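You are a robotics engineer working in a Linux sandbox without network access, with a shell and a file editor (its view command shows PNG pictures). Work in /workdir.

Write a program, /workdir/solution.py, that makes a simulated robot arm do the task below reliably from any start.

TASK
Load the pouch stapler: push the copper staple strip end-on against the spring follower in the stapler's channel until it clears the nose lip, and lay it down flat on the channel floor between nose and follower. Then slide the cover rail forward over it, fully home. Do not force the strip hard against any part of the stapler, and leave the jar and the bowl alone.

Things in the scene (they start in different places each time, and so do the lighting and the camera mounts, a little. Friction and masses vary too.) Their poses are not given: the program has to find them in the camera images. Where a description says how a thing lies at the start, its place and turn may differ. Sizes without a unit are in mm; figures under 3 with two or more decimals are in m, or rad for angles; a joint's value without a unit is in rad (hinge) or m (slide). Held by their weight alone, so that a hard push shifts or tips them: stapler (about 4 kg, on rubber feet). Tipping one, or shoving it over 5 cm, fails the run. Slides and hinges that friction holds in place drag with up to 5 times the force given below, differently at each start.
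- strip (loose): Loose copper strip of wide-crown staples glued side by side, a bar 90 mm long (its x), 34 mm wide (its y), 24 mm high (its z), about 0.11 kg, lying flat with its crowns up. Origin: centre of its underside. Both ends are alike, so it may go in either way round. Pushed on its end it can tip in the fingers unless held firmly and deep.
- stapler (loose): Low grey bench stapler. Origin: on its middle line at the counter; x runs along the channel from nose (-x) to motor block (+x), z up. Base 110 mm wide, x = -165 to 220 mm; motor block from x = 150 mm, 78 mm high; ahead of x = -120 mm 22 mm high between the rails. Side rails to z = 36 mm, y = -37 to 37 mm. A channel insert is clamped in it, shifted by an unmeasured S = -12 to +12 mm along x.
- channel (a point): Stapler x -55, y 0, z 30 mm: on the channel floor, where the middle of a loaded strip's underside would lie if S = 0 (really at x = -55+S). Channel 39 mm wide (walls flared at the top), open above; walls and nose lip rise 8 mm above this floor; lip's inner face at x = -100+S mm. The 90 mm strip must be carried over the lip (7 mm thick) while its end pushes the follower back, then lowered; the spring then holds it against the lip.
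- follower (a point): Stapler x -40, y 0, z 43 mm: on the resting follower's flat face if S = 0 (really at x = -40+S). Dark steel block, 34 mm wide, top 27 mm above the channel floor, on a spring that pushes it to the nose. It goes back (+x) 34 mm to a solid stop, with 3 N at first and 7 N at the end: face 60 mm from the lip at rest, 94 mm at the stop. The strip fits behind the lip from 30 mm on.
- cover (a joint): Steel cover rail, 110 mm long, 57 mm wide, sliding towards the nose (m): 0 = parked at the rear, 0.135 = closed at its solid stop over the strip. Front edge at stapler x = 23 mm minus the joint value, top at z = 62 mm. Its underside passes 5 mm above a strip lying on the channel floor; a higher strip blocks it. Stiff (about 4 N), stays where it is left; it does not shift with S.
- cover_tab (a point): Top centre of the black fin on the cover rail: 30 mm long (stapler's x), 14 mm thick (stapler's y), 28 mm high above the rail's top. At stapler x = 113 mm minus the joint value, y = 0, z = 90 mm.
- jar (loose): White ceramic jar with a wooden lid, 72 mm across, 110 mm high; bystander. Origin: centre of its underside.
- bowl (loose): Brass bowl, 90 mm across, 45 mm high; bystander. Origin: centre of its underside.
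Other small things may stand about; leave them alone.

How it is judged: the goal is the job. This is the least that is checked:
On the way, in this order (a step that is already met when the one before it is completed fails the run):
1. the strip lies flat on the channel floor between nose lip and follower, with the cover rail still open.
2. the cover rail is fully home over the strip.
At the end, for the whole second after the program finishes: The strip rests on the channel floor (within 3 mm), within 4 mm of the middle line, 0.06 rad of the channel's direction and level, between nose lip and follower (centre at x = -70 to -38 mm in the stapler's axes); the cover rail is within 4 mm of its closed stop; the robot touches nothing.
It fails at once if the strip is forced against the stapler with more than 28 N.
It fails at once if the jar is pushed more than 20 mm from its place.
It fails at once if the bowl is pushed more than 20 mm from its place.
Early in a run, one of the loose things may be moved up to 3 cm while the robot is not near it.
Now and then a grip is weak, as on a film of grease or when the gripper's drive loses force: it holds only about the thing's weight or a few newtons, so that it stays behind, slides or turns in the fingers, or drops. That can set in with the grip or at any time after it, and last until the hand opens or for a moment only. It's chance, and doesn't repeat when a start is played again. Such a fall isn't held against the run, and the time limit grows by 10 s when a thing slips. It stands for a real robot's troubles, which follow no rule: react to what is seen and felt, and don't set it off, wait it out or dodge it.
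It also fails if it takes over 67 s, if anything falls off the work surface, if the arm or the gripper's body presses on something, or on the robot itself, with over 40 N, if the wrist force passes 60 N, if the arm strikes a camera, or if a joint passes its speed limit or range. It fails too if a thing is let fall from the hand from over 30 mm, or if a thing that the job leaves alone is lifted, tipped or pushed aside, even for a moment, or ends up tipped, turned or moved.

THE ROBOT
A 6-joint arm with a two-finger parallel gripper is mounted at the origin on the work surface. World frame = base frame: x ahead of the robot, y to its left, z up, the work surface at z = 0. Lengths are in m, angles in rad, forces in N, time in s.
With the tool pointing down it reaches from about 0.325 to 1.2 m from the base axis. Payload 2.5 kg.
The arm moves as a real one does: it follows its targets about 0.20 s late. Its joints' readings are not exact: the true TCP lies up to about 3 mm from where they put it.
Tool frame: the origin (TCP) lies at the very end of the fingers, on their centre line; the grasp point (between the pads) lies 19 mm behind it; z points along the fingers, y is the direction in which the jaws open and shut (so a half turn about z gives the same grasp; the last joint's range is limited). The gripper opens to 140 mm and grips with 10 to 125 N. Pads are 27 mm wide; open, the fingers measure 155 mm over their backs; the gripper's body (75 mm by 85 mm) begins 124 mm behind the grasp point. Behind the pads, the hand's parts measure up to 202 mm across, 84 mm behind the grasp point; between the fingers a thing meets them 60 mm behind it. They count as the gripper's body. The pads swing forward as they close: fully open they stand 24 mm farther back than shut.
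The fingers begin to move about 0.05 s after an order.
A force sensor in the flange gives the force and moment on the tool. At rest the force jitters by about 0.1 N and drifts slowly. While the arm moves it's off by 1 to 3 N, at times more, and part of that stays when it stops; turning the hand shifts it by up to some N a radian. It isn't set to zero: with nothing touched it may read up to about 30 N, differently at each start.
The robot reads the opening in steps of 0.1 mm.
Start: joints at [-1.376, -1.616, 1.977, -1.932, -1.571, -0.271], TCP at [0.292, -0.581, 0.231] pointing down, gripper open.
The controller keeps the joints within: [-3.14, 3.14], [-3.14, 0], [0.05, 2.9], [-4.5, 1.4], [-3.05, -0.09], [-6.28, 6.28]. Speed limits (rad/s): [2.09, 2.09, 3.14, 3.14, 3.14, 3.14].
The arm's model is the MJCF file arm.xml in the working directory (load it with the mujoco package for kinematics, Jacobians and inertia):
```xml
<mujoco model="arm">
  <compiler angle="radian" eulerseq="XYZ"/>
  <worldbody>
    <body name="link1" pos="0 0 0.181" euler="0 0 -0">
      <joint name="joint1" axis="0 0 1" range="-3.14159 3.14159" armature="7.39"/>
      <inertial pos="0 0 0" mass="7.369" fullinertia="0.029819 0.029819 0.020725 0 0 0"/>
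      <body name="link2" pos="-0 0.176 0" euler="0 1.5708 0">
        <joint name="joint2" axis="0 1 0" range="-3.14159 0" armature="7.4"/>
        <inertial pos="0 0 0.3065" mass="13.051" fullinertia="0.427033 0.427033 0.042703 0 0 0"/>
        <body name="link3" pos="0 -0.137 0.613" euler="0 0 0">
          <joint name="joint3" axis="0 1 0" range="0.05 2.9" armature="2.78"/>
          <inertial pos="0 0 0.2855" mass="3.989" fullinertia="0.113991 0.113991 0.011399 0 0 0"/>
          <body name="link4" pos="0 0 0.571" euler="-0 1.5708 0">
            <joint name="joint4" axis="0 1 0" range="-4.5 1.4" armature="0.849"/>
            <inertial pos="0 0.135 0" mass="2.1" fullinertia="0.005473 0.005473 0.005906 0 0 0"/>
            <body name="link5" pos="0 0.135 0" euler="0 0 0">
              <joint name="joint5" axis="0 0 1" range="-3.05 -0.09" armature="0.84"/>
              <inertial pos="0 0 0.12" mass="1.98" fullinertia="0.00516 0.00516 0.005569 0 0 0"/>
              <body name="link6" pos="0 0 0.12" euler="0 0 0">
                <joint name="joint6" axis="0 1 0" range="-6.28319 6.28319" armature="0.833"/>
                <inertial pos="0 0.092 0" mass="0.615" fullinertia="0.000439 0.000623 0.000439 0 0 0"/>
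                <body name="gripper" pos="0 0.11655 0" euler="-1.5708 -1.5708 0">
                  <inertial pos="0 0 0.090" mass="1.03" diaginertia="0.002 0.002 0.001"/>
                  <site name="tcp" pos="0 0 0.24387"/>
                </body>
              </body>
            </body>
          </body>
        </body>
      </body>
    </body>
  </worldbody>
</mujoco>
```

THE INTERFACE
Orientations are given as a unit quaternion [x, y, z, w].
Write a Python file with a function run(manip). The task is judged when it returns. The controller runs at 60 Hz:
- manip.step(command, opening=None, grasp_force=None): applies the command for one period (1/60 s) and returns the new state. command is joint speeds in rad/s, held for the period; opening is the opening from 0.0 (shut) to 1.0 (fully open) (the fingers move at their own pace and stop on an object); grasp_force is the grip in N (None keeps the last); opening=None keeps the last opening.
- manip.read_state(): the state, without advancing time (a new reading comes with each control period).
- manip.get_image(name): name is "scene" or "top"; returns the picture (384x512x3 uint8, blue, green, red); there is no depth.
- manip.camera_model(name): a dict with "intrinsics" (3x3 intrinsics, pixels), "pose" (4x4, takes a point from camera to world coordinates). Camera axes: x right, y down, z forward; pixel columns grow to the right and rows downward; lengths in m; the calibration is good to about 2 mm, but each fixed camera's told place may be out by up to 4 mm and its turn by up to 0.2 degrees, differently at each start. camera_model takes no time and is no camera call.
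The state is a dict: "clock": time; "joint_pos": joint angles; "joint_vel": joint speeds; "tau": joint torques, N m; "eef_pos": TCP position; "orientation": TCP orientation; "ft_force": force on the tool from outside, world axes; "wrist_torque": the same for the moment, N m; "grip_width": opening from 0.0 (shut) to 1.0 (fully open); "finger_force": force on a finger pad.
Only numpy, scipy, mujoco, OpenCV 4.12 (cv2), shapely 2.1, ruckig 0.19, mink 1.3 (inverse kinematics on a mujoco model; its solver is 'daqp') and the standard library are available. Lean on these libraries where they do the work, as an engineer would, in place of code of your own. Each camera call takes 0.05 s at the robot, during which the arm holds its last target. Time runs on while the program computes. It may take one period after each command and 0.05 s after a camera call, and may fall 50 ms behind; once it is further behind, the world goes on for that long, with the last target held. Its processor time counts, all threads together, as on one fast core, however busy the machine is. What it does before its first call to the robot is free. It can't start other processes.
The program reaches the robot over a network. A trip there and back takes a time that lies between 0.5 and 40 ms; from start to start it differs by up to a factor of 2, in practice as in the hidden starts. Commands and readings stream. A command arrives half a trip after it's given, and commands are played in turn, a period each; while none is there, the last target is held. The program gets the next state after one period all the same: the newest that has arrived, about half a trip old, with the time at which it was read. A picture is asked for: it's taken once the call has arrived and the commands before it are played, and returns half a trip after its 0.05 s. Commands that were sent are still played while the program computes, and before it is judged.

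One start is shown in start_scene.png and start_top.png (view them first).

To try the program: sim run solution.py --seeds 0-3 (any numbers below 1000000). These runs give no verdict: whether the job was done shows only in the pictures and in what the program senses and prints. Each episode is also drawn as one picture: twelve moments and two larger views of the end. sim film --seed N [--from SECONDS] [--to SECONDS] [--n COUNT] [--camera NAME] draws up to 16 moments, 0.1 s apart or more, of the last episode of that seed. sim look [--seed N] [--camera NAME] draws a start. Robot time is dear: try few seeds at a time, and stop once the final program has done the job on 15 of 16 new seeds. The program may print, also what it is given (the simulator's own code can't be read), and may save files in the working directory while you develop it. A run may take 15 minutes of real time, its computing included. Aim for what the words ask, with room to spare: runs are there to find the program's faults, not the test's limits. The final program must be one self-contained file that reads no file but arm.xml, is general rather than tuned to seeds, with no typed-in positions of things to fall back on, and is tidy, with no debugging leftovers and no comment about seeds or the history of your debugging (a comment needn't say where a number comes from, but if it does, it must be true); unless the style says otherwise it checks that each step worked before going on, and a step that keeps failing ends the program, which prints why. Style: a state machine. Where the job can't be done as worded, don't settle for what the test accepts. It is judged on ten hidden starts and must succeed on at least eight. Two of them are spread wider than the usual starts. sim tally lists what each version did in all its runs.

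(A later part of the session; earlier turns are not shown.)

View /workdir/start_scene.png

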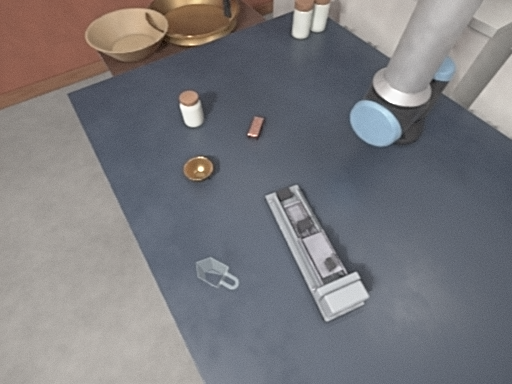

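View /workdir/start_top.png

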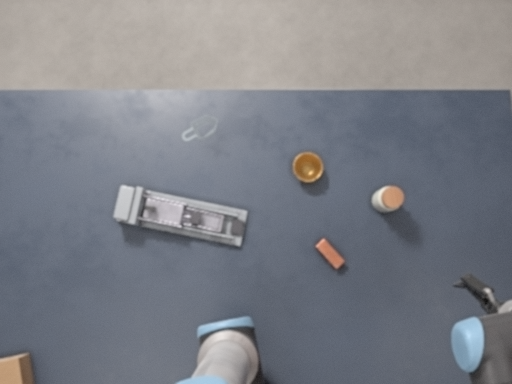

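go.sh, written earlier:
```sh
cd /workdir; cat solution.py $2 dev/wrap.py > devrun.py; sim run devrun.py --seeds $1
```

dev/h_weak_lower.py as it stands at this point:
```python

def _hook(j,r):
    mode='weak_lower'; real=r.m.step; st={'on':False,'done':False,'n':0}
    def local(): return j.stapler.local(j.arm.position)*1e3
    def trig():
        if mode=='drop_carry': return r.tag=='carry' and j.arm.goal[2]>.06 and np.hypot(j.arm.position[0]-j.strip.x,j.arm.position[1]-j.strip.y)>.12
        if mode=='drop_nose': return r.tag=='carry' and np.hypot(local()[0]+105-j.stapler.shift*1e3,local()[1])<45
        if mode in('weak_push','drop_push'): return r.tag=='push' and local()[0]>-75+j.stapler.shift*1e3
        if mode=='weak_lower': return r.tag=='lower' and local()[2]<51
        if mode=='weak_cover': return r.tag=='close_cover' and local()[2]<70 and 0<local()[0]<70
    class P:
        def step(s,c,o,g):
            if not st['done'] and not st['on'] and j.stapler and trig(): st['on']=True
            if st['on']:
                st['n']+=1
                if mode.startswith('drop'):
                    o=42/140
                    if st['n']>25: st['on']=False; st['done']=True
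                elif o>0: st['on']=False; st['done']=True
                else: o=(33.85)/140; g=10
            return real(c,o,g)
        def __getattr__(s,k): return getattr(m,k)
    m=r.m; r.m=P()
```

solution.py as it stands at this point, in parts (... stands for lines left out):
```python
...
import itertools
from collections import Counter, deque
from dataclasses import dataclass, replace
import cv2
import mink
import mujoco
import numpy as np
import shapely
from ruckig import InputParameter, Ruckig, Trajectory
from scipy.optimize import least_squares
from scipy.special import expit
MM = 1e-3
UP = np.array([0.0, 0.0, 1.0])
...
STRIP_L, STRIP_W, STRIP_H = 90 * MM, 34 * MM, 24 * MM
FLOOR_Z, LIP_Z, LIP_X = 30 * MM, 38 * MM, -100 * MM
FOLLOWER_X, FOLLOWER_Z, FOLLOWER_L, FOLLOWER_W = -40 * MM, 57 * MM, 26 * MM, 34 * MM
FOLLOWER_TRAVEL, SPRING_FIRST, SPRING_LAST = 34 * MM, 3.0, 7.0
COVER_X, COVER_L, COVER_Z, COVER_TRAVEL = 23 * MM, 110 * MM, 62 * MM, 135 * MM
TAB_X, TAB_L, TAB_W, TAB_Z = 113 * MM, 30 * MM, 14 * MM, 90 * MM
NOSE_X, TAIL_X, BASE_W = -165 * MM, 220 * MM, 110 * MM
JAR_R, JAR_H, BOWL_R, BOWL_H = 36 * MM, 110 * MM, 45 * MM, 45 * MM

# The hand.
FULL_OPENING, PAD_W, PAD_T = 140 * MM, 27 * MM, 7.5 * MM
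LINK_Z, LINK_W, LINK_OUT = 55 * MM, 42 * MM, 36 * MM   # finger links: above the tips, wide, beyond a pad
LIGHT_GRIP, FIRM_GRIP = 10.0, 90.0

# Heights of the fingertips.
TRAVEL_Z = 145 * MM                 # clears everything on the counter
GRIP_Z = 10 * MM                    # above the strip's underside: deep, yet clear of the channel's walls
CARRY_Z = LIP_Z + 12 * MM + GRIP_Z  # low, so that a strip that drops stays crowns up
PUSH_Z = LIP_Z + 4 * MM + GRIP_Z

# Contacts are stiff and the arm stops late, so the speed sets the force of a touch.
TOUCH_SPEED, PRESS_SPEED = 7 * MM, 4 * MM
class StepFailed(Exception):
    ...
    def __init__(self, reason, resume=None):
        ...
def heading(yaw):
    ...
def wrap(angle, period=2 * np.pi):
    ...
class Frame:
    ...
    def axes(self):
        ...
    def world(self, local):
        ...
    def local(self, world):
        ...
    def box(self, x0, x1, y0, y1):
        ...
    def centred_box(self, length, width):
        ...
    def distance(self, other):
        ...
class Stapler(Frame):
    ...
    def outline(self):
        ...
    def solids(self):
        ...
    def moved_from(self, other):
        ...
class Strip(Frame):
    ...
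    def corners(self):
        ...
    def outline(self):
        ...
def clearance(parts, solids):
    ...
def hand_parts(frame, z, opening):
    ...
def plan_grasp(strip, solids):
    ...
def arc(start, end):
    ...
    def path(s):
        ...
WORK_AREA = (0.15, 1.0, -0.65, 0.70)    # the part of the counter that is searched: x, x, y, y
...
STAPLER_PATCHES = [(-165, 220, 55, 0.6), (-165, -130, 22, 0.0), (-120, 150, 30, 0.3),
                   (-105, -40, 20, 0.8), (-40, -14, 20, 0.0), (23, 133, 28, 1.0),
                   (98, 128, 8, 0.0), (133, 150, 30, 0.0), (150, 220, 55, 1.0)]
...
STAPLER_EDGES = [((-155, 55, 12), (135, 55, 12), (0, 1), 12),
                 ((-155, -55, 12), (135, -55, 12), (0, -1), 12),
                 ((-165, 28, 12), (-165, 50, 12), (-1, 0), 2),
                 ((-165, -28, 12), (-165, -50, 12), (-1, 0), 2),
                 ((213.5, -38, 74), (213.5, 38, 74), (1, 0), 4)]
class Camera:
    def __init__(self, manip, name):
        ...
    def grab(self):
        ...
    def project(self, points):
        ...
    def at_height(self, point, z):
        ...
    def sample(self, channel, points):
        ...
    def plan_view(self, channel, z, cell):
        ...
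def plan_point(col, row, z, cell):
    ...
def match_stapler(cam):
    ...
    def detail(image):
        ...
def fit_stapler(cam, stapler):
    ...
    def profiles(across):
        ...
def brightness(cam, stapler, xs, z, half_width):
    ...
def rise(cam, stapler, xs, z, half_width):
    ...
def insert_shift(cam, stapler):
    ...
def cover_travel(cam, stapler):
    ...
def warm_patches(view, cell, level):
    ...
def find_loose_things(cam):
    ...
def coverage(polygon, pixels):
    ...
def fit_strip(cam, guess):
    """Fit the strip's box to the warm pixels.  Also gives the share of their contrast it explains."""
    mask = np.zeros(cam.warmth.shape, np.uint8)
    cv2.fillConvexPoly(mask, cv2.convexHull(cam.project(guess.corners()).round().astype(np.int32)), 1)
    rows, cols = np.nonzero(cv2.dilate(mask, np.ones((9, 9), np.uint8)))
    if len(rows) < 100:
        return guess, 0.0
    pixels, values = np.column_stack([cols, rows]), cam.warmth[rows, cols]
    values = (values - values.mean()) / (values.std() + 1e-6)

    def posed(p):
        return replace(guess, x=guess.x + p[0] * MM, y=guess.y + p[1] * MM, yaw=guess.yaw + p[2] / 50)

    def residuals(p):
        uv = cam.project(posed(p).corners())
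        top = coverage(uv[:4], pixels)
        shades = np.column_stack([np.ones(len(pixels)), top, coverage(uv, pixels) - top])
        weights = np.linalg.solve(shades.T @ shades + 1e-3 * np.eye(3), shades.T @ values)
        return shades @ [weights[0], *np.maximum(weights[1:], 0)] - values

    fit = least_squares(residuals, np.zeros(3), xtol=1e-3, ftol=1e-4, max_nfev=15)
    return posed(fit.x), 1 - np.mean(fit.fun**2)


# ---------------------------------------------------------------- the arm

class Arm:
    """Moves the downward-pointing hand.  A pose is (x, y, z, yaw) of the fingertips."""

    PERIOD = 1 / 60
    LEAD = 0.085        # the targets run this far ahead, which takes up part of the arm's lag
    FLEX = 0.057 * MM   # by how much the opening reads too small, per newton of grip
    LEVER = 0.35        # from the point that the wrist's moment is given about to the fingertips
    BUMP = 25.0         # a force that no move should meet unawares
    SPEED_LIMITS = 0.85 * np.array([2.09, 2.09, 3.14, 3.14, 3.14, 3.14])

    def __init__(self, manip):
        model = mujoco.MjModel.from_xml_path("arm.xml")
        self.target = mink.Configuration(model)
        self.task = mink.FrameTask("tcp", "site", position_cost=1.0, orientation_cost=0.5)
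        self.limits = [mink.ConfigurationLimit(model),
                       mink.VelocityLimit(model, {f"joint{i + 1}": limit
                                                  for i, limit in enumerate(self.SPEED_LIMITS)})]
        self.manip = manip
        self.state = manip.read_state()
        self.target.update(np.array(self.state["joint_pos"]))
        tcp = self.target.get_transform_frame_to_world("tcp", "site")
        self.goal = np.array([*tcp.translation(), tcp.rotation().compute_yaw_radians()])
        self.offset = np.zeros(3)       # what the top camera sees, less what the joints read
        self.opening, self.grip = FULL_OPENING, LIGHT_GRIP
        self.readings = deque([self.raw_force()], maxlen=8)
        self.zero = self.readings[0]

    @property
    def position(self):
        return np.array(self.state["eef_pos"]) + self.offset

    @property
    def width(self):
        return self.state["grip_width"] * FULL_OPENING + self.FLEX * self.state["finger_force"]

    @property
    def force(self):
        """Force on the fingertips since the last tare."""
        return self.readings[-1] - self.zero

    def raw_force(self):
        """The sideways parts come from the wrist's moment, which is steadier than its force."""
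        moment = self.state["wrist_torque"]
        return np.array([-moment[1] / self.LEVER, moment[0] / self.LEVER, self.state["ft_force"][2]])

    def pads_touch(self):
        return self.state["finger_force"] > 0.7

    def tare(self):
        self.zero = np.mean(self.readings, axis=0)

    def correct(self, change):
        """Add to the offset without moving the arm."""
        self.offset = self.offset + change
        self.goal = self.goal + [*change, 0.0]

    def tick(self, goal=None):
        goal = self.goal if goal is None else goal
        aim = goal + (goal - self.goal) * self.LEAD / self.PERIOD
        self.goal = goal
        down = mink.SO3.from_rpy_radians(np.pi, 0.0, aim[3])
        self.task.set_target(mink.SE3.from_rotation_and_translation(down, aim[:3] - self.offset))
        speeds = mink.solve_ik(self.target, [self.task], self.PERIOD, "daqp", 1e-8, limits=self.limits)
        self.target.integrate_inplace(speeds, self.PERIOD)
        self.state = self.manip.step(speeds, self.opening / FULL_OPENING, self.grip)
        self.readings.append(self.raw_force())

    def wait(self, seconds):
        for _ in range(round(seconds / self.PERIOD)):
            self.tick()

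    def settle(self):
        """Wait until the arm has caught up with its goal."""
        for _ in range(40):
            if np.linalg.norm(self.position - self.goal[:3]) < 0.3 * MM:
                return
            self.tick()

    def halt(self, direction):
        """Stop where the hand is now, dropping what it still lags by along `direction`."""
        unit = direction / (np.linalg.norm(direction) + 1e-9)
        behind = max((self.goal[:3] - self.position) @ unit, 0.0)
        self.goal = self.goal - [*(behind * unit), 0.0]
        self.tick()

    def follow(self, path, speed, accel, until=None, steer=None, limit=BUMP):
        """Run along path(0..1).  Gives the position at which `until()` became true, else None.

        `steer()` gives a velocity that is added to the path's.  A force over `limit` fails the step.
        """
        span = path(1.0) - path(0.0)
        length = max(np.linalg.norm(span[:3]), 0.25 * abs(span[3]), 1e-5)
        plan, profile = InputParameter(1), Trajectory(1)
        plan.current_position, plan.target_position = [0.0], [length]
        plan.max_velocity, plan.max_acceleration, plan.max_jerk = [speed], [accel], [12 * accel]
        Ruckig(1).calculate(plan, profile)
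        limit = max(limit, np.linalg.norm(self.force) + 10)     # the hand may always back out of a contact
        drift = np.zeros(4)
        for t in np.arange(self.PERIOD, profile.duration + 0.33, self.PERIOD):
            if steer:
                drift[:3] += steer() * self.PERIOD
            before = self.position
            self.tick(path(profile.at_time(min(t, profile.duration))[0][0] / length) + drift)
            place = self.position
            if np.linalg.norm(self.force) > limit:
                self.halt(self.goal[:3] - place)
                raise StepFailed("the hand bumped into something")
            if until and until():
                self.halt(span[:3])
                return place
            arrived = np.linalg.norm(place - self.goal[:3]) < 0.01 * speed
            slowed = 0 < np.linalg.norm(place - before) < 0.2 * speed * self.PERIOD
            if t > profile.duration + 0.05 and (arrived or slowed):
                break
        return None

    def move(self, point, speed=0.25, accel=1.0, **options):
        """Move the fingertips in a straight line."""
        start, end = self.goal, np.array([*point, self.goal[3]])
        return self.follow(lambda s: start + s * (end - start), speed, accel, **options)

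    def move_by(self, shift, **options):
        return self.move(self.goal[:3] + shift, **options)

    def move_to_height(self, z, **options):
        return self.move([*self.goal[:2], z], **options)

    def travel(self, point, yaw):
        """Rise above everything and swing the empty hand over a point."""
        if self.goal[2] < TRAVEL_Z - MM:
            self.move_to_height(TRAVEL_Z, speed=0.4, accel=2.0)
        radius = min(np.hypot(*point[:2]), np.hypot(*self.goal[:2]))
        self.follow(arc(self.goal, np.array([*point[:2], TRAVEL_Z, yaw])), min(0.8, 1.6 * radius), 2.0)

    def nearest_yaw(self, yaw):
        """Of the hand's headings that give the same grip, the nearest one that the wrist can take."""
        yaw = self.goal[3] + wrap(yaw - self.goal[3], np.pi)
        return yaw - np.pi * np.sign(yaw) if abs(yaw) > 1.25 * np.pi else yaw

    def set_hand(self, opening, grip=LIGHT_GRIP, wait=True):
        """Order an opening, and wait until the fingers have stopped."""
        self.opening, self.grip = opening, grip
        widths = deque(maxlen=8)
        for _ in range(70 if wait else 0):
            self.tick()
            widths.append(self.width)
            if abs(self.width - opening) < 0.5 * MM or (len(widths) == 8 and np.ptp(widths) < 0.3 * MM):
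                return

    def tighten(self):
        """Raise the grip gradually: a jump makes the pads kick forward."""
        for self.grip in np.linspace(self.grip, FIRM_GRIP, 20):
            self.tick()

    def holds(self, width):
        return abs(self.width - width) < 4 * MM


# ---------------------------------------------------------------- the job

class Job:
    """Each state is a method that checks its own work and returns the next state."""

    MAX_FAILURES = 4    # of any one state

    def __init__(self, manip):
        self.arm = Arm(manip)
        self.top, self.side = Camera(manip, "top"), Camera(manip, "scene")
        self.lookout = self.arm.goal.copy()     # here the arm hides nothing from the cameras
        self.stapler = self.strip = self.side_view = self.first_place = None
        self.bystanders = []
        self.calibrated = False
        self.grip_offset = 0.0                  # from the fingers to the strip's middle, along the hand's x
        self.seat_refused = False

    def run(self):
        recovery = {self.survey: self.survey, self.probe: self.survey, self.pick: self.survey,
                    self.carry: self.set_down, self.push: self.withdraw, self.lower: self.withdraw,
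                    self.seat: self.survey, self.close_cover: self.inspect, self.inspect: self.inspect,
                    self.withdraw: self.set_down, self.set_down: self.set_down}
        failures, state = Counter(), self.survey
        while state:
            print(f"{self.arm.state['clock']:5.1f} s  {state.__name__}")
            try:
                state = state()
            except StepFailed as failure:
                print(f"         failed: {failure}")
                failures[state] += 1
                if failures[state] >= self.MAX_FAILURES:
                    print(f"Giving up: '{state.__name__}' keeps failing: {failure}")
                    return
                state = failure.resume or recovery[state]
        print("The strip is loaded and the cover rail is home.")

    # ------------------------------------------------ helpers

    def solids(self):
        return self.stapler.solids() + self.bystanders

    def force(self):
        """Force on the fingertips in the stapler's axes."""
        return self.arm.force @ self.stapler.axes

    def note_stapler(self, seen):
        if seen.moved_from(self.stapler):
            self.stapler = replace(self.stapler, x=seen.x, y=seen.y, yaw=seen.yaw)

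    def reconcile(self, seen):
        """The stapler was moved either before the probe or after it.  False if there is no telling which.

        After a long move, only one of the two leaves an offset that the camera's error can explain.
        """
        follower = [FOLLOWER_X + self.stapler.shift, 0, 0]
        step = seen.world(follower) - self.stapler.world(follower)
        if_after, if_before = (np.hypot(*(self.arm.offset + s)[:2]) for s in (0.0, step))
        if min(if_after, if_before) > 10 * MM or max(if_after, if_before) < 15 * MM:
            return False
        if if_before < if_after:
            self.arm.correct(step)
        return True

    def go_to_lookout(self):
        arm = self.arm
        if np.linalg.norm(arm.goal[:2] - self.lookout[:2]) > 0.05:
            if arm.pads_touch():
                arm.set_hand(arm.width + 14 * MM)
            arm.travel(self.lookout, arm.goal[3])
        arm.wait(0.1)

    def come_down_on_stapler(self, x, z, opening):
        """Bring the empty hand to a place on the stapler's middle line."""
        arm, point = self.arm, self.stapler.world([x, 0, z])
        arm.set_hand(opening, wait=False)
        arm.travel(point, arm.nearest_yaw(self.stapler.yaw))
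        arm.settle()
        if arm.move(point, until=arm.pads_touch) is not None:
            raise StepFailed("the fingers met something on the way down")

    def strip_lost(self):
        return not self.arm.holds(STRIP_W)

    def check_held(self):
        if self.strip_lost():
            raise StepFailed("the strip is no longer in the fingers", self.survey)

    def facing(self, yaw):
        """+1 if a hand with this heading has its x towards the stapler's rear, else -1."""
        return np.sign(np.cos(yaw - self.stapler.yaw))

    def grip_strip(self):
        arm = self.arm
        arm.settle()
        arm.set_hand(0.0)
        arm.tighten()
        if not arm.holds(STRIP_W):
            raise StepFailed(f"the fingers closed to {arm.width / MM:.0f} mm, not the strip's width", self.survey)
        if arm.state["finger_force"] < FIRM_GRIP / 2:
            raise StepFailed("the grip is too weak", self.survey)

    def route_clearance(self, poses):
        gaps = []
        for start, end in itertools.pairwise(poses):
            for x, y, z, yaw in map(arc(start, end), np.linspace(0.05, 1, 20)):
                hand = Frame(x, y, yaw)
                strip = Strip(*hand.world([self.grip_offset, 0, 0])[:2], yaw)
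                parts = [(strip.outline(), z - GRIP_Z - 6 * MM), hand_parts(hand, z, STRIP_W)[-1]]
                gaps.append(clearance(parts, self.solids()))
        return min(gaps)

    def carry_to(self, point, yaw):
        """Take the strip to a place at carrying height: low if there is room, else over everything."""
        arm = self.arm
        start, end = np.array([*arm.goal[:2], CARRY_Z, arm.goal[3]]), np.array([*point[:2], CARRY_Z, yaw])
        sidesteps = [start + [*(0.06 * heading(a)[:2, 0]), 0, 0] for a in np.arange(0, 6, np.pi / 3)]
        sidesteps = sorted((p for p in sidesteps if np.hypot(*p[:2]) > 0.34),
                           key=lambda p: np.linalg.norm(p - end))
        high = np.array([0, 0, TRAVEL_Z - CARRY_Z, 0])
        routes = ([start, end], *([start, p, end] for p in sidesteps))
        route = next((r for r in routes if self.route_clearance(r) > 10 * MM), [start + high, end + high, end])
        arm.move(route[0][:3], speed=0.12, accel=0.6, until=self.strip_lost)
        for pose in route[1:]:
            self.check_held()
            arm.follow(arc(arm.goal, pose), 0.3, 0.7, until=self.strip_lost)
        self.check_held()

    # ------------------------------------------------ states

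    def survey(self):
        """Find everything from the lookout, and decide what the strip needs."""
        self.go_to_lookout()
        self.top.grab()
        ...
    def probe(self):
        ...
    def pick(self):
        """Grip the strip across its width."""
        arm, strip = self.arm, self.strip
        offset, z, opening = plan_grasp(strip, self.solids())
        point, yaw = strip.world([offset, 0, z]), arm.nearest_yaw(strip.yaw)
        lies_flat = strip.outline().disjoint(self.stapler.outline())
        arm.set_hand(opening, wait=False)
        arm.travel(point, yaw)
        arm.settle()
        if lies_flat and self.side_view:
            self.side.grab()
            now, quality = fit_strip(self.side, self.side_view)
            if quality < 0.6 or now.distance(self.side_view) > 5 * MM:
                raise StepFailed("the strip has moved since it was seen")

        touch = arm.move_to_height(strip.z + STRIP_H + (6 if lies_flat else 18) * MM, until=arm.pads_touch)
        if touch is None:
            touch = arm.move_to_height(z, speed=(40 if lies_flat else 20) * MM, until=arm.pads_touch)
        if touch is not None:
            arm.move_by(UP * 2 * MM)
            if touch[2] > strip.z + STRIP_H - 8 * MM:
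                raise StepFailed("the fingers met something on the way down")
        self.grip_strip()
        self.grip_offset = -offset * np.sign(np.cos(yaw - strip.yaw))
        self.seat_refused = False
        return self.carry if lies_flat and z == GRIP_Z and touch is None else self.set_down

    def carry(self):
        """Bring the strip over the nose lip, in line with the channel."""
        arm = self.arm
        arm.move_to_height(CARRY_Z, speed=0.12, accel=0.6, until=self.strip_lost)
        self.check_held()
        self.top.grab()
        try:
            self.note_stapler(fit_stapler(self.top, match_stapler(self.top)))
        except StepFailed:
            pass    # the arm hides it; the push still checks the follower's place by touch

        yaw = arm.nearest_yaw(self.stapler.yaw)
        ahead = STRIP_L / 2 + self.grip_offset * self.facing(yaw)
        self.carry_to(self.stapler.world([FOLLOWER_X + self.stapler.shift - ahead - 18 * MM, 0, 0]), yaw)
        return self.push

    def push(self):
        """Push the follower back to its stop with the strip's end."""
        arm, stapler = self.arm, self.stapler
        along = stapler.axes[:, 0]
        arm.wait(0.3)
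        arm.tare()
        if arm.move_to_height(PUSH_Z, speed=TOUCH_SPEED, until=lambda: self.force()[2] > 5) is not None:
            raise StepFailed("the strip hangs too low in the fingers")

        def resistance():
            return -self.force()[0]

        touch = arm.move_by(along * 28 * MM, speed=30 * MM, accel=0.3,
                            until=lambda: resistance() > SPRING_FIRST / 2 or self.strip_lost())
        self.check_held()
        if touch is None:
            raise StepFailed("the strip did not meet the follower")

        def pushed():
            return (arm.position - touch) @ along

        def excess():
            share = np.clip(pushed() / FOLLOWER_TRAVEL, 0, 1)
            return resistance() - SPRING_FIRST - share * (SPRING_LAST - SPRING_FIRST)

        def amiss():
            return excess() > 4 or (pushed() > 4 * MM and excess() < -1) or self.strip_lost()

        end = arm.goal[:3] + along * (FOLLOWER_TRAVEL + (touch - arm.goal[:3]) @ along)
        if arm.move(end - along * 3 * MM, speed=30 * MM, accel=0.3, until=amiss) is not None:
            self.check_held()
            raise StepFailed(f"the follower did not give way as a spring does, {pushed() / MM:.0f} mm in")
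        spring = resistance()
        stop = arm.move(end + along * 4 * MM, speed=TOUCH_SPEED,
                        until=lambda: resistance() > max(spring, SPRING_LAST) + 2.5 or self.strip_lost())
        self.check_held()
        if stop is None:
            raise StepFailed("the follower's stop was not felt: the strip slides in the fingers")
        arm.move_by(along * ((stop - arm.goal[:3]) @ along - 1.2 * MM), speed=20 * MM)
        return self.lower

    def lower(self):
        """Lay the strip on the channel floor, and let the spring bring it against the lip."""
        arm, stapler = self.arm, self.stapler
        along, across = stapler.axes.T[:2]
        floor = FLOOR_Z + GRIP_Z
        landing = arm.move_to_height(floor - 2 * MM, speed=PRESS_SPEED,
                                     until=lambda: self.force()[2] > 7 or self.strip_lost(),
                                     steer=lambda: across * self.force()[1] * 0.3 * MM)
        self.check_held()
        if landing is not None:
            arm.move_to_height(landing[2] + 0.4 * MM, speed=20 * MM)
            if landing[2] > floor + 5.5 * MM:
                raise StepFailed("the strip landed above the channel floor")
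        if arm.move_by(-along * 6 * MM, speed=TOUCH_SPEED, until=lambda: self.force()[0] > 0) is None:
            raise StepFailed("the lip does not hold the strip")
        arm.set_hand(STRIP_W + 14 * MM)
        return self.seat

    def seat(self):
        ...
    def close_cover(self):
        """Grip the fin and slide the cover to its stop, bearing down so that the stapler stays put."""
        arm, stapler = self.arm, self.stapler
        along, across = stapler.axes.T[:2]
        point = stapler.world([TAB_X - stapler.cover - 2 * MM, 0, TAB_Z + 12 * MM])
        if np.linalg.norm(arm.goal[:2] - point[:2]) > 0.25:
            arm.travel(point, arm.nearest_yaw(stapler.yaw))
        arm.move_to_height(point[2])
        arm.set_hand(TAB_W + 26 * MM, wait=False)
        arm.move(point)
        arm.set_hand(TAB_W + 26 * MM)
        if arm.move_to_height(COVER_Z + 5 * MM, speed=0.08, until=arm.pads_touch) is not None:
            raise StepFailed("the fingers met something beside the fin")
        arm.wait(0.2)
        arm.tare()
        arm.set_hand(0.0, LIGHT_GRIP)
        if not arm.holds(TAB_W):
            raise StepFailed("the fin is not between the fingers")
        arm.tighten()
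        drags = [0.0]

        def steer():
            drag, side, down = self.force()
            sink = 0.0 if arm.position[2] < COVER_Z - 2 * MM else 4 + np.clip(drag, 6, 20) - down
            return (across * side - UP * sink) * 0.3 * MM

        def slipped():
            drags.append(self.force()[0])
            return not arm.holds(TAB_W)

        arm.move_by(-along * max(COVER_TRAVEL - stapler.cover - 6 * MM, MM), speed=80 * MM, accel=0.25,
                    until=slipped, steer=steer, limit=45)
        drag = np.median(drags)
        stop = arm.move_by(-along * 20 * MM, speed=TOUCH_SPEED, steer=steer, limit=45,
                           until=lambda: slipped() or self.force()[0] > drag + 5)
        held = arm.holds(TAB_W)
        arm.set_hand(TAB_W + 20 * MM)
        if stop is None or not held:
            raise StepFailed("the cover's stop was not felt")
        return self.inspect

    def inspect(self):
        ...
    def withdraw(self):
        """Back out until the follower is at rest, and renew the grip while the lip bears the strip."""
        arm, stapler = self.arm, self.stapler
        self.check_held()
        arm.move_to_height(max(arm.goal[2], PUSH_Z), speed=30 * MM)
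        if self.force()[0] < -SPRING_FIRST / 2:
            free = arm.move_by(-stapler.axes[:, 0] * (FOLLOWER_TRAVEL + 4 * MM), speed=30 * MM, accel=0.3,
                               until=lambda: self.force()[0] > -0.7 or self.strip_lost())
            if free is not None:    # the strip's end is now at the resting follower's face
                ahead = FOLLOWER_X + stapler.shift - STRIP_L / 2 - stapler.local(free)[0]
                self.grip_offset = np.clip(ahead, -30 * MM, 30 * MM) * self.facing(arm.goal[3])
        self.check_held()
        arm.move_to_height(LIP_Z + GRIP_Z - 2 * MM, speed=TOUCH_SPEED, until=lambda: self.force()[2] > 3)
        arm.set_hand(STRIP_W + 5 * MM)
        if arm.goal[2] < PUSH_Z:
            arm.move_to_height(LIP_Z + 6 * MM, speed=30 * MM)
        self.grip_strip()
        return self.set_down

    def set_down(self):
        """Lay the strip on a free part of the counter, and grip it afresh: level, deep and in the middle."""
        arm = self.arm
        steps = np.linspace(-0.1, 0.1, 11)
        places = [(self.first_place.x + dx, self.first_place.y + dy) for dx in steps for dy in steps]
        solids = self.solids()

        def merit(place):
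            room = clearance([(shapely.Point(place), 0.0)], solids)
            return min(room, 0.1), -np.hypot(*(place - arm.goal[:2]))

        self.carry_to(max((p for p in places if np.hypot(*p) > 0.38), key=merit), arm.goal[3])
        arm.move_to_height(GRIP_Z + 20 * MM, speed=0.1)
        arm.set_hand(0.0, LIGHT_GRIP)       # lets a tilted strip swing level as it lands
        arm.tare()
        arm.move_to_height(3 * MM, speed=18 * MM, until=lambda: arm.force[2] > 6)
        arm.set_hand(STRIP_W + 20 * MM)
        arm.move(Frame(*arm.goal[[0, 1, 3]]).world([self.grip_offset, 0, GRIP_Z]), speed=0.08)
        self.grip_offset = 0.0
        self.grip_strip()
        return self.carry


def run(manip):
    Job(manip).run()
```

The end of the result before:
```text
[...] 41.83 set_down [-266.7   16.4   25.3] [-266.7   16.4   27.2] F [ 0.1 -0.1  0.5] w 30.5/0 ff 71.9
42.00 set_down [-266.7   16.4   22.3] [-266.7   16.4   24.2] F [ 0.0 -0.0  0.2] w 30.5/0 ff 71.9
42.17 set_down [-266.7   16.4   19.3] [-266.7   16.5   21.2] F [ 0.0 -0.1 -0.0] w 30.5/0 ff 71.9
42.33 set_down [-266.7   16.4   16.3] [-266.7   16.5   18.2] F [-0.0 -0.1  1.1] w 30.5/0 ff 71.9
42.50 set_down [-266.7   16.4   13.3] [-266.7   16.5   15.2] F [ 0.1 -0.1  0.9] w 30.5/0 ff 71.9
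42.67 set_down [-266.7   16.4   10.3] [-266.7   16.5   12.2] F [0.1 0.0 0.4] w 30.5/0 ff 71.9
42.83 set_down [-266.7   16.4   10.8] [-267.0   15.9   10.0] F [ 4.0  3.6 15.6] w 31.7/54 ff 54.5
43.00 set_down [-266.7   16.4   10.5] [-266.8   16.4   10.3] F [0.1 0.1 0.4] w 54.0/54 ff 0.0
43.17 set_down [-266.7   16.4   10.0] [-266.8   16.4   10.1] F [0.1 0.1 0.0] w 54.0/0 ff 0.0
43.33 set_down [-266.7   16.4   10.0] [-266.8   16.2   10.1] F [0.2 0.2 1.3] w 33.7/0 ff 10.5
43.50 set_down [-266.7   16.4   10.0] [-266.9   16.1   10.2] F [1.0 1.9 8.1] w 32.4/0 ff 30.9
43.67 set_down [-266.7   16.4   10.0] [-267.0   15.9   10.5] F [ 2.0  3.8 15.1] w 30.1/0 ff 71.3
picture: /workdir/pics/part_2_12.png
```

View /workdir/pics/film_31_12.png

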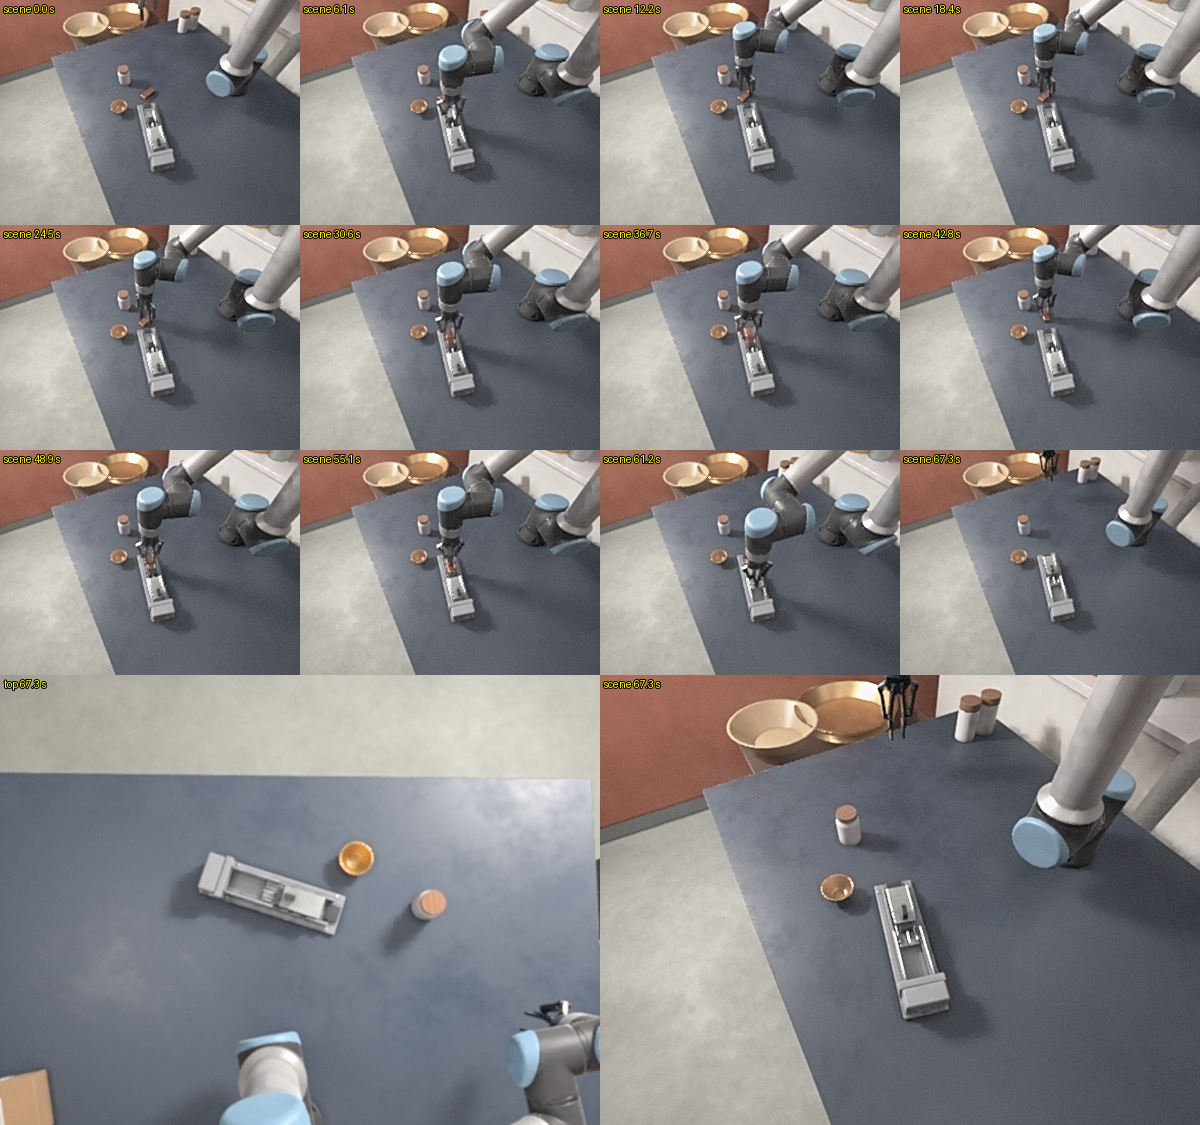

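```bash
cd /workdir; python - <<'E'
s=open('solution.py').read()
def rep(a,b):
    global s
    assert s.count(a)==1,(s.count(a),a)
    s=s.replace(a,b)
rep('''        """Raise the grip gradually: a jump makes the pads kick forward."""
        for self.grip in np.linspace(self.grip, FIRM_GRIP, 20):
            self.tick()

    def holds(self, width):
        return abs(self.width - width) < 4 * MM
''','''        """Raise the grip gradually, backing off by as much as the pads swing forward."""
        steps = 20
        for self.grip in np.linspace(self.grip, FIRM_GRIP, steps):
            self.tick(self.goal + [0, 0, 0.5 * MM / steps, 0])
        self.wait(0.05)

    def holds(self, width):
        return abs(self.width - width) < 4 * MM

    def holds_firmly(self, width):
        return self.holds(width) and self.state["finger_force"] > FIRM_GRIP / 2
''')
a=s.index('    def grip_strip('); b=s.index('    # ------------------------------------------------ states')
s=s[:a]+'''    def grip(self, width):
        """Close the fingers firmly on a thing of this width; a grip that stays weak is taken afresh."""
        arm = self.arm
        arm.settle()
        for _ in range(3):
            arm.set_hand(0.0)
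            if not arm.holds(width):
                return False
            height = arm.goal[2]
            arm.tighten()
            if arm.holds_firmly(width):
                return True
            arm.set_hand(width + 6 * MM)
            arm.move_to_height(height)
        return False

    def grip_strip(self):
        if not self.grip(STRIP_W):
            raise StepFailed(f"no firm grip on the strip at an opening of {self.arm.width / MM:.0f} mm",
                             self.survey)

    def strip_lost(self):
        return not self.arm.holds(STRIP_W)

    def strip_loose(self):
        return not self.arm.holds_firmly(STRIP_W)

    def check_held(self):
        if self.strip_lost():
            raise StepFailed("the strip is no longer in the fingers", self.survey)

    def check_firm(self):
        self.check_held()
        if self.strip_loose():
            raise StepFailed("the grip has weakened")

    def room_at(self, pose, opening=STRIP_W):
        """Gap between the hand with its strip and the things around it."""
        x, y, z, yaw = pose
        hand = Frame(x, y, yaw)
        strip = Strip(*hand.world([self.grip_offset, 0, 0])[:2], yaw)
        return clearance([(strip.outline(), z - GRIP_Z - 6 * MM), *hand_parts(hand, z, opening)], self.solids())

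    def route_is_clear(self, route):
        """A route may start close to a thing, but has to draw away from it."""
        poses = (arc(a, b)(s) for a, b in itertools.pairwise(route) for s in np.linspace(0.05, 1, 20))
        return all(self.room_at(p) > min(10 * MM, 0.3 * np.linalg.norm((p - route[0])[:2])) for p in poses)

    def carry_to(self, point, yaw, until):
        """Take the strip to a place at carrying height: low if there is room, else over everything."""
        arm = self.arm
        start, end = np.array([*arm.goal[:2], CARRY_Z, arm.goal[3]]), np.array([*point[:2], CARRY_Z, yaw])
        sidesteps = [start + [*(0.06 * heading(a)[:2, 0]), 0, 0] for a in np.arange(6) * np.pi / 3]
        sidesteps = sorted((p for p in sidesteps if np.hypot(*p[:2]) > MIN_REACH),
                           key=lambda p: np.linalg.norm(p - end))
        high = np.array([0, 0, TRAVEL_Z - CARRY_Z, 0])
        routes = ([start, end], *([start, p, end] for p in sidesteps))
        for pose in next(filter(self.route_is_clear, routes), [start + high, end + high, end]):
            if arm.follow(arc(arm.goal, pose), 0.3, 0.7, until=until) is not None:
                self.check_held()
                raise StepFailed("the grip has weakened")

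    def free_place(self):
        """The nearest place to lay the strip down: on the way back to where it lay, or around there."""
        here, first = self.arm.goal[:2], np.array([self.first_place.x, self.first_place.y])
        around = sorted(itertools.product(np.linspace(-0.1, 0.1, 11), repeat=2), key=np.linalg.norm)
        for place in (*np.linspace(here, first, 15), *(first + around)):
            room = 5 * MM if np.array_equal(place, here) and self.offset_known else 35 * MM
            pose = [*place, GRIP_Z, self.arm.goal[3]]
            if np.hypot(*place) > MIN_REACH and self.room_at(pose, STRIP_W + 14 * MM) > room:
                return place
        raise StepFailed("there is no free place to lay the strip down")

'''+s[b:]
rep('''    def strip_lost(self):
        return not self.arm.holds(STRIP_W)

    def check_held(self):
        if self.strip_lost():
            raise StepFailed("the strip is no longer in the fingers", self.survey)

    def facing''','''    def facing''')
rep("LIGHT_GRIP, FIRM_GRIP = 10.0, 90.0\n","LIGHT_GRIP, FIRM_GRIP = 10.0, 90.0\nMIN_REACH = 0.34\n")
rep("        self.seat_refused = False\n\n    def run","        self.offset_known = True\n        self.seat_refused = False\n\n    def run")
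rep('''        self.seat_refused = False
        return self.carry if''','''        self.offset_known, self.seat_refused = True, False
        return self.carry if''')
rep('''speed=0.12, accel=0.6, until=self.strip_lost)
        self.check_held()
        self.top.grab()''','''speed=0.12, accel=0.6, until=self.strip_loose)
        self.check_firm()
        self.top.grab()''')
rep('''        self.carry_to(self.stapler.world([FOLLOWER_X + self.stapler.shift - ahead - 18 * MM, 0, 0]), yaw)
''','''        point = self.stapler.world([FOLLOWER_X + self.stapler.shift - ahead - 18 * MM, 0, 0])
        self.carry_to(point, yaw, until=self.strip_loose)
''')
rep('''> SPRING_FIRST / 2 or self.strip_lost())
        self.check_held()''','''> SPRING_FIRST / 2 or self.strip_loose())
        self.check_firm()''')
rep("excess() < -1) or self.strip_lost()","excess() < -1) or self.strip_loose()")
rep('''until=amiss) is not None:
            self.check_held()''','''until=amiss) is not None:
            self.check_firm()''')
rep('''+ 2.5 or self.strip_lost())
        self.check_held()''','''+ 2.5 or self.strip_loose())
        self.check_firm()''')
rep('''        landing = arm.move_to_height(floor - 2 * MM, speed=PRESS_SPEED,
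                                     until=lambda: self.force()[2] > 7 or self.strip_lost(),
                                     steer=lambda: across * self.force()[1] * 0.3 * MM)
        self.check_held()
''','''
        def sprung_out():
            return self.force()[0] > -SPRING_LAST / 2 and arm.position[2] > LIP_Z + GRIP_Z

        landing = arm.move_to_height(floor - 2 * MM, speed=PRESS_SPEED,
                                     until=lambda: self.force()[2] > 7 or sprung_out() or self.strip_lost(),
                                     steer=lambda: across * self.force()[1] * 0.3 * MM)
        self.check_held()
''')
rep('"the strip landed above the channel floor"','"the strip did not go down into the channel"')
rep('''        arm.set_hand(0.0, LIGHT_GRIP)
        if not arm.holds(TAB_W):
            raise StepFailed("the fin is not between the fingers")
        arm.tighten()
''','''        if not self.grip(TAB_W):
            raise StepFailed("no firm grip on the fin")
''')
rep('''            return not arm.holds(TAB_W)
''','''            return not arm.holds_firmly(TAB_W)
''')
rep("held = arm.holds(TAB_W)","held = arm.holds_firmly(TAB_W)")
rep('''        if self.force()[0] < -SPRING_FIRST / 2:
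''','''        self.offset_known = False
        if self.force()[0] < -SPRING_FIRST / 2:
''')
rep('''                self.grip_offset = np.clip(ahead, -30 * MM, 30 * MM) * self.facing(arm.goal[3])
''','''                self.grip_offset = ahead * self.facing(arm.goal[3])
                self.offset_known = abs(ahead) < 25 * MM
''')
a=s.index('    def set_down('); b=s.index('def run(manip)')
s=s[:a]+'''    def set_down(self):
        """Lay the strip on a free part of the counter, and grip it afresh: level, deep and in the middle."""
        arm = self.arm
        self.check_held()
        place = self.free_place()
        if not np.array_equal(place, arm.goal[:2]):
            self.carry_to(place, arm.goal[3], until=self.strip_lost)
        arm.move_to_height(min(arm.goal[2], GRIP_Z + 22 * MM), speed=0.1)
        self.check_held()
        arm.set_hand(STRIP_W - 1 * MM)      # a light hold lets a tilted strip swing level as it lands
        arm.tare()
        arm.move_to_height(4 * MM, speed=18 * MM, until=lambda: arm.force[2] > 6)
        arm.set_hand(STRIP_W + 14 * MM)
        if not self.offset_known:
            return self.survey
        arm.move(Frame(*arm.goal[[0, 1, 3]]).world([self.grip_offset, 0, GRIP_Z]), speed=0.08)
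        self.grip_offset = 0.0
        self.grip_strip()
        return self.carry


'''+s[b:]
open('solution.py','w').write(s)
E
python - <<'E'
s=open('/workdir/dev/hook_tmpl.py').read()
s=s.replace("if mode=='drop_carry'","if mode in('drop_carry','weak_carry')").replace("elif o>0:","elif o>.25 or (o>0 and mode=='weak_cover'):")
open('/workdir/dev/hook_tmpl.py','w').write(s)
E
mk(){ sed "s/MODE/'$1'/; s/WIDTH/$2/" dev/hook_tmpl.py > dev/h_$1.py; }; mk drop_carry 0; mk drop_nose 0; mk drop_push 0; mk weak_push 33.93; mk weak_carry 33.9;  mk weak_lower 33.93; mk weak_cover 13.93
bash dev/go.sh 13 dev/h_weak_carry.py; bash dev/go.sh 14 dev/h_weak_lower.py; bash dev/go.sh 15 dev/h_weak_cover.py;  bash dev/go.sh 16 dev/h_weak_push.py
```

```text
seed 13: ran (42.38 s, 0.23 s of it while the program computed)
  peaks (forces smoothed over 0.04 s; joint_speed as a share of its limit): {'wrist_N': 14.31, 'joint_speed': 0.74}
  printed:
    0.0 s survey | 0.1 s probe | 7.5 s survey | 9.7 s pick off [ 1.7 -3.5 -1.6] S -11.5 cov 7.0 | 14.2 s carry | failed: the grip has weakened | 16.0 s set_down | 19.1 s carry | 21.2 s push | 25.8 s lower | 29.6 s seat | 32.3 s close_cover | 38.8 s inspect | The strip is loaded and the cover rail is home. cover 136.0
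    logs/18269793.pkl
seed 13 drawn, picture: /workdir/pics/film_32_13.png
1 run
seed 14: ran (56.68 s, 0.29 s of it while the program computed)
  peaks (forces smoothed over 0.04 s; joint_speed as a share of its limit): {'wrist_N': 27.94, 'joint_speed': 0.84}
  printed:
    0.0 s survey | 0.1 s probe | 7.6 s survey | 9.7 s pick off [ 3.4 0.2 -1.5] S 3.5 cov 3.5 | 13.6 s carry | 16.2 s push | 20.8 s lower | failed: the strip did not go down into the channel | 21.5 s withdraw | 23.9 s set_down | 27.5 s survey | 29.4 s pick off [ 3.4 0.2 -1.5] S 3.5 cov 3.5 | 33.2 s carry | 35.3 s push | 40.0 s lower | 43.9 s seat | 46.7 s close_cover | 53.1 s inspect | The strip is loaded and the cover rail is home. cover 135.5
    logs/18345851.pkl
seed 14 drawn, picture: /workdir/pics/film_33_14.png
1 run
seed 15: ran (60.36 s, 0.21 s of it while the program computed)
  peaks (forces smoothed over 0.04 s; joint_speed as a share of its limit): {'wrist_N': 23.37, 'joint_speed': 0.73}
  printed:
    0.0 s survey | 0.1 s probe | 7.6 s survey | 9.7 s pick off [ 2.5 1.9 -1.3] S 1.5 cov 0.5 | 14.2 s carry | 16.5 s push | failed: the grip has weakened | 18.9 s withdraw | 20.2 s set_down | 23.8 s survey | 25.8 s pick off [ 2.5 1.9 -1.3] S 1.5 cov 0.5 | 30.4 s carry | 32.4 s push | 37.0 s lower | 40.7 s seat | 43.5 s close_cover | failed: the cover's stop was not felt | 47.8 s inspect | failed: the cover is 86 mm short of home | 50.0 s close_cover | 56.8 s inspect | The strip is loaded and the cover rail is home. cover 135.5
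    logs/18433833.pkl
seed 15 drawn, picture: /workdir/pics/film_34_15.png
1 run
seed 16: ran (55.81 s, 0.15 s of it while the program computed)
  peaks (forces smoothed over 0.04 s; joint_speed as a share of its limit): {'wrist_N': 22.88, 'joint_speed': 0.7}
  printed:
    0.0 s survey | 0.1 s probe | 7.6 s survey | 9.5 s pick off [-2.9 -0. -1.3] S 3.5 cov -1.0 | 14.2 s carry | 16.2 s push | failed: the grip has weakened | 19.2 s withdraw | 21.9 s set_down | 26.8 s survey | 28.7 s pick off [-2.9 -0. -1.3] S 3.5 cov -1.0 | 32.5 s carry | 34.5 s push | 39.1 s lower | 43.1 s seat | 45.9 s close_cover | 52.4 s inspect | The strip is loaded and the cover rail is home. cover 135.0
    logs/18504128.pkl
seed 16 drawn, picture: /workdir/pics/film_35_16.png
1 run
```

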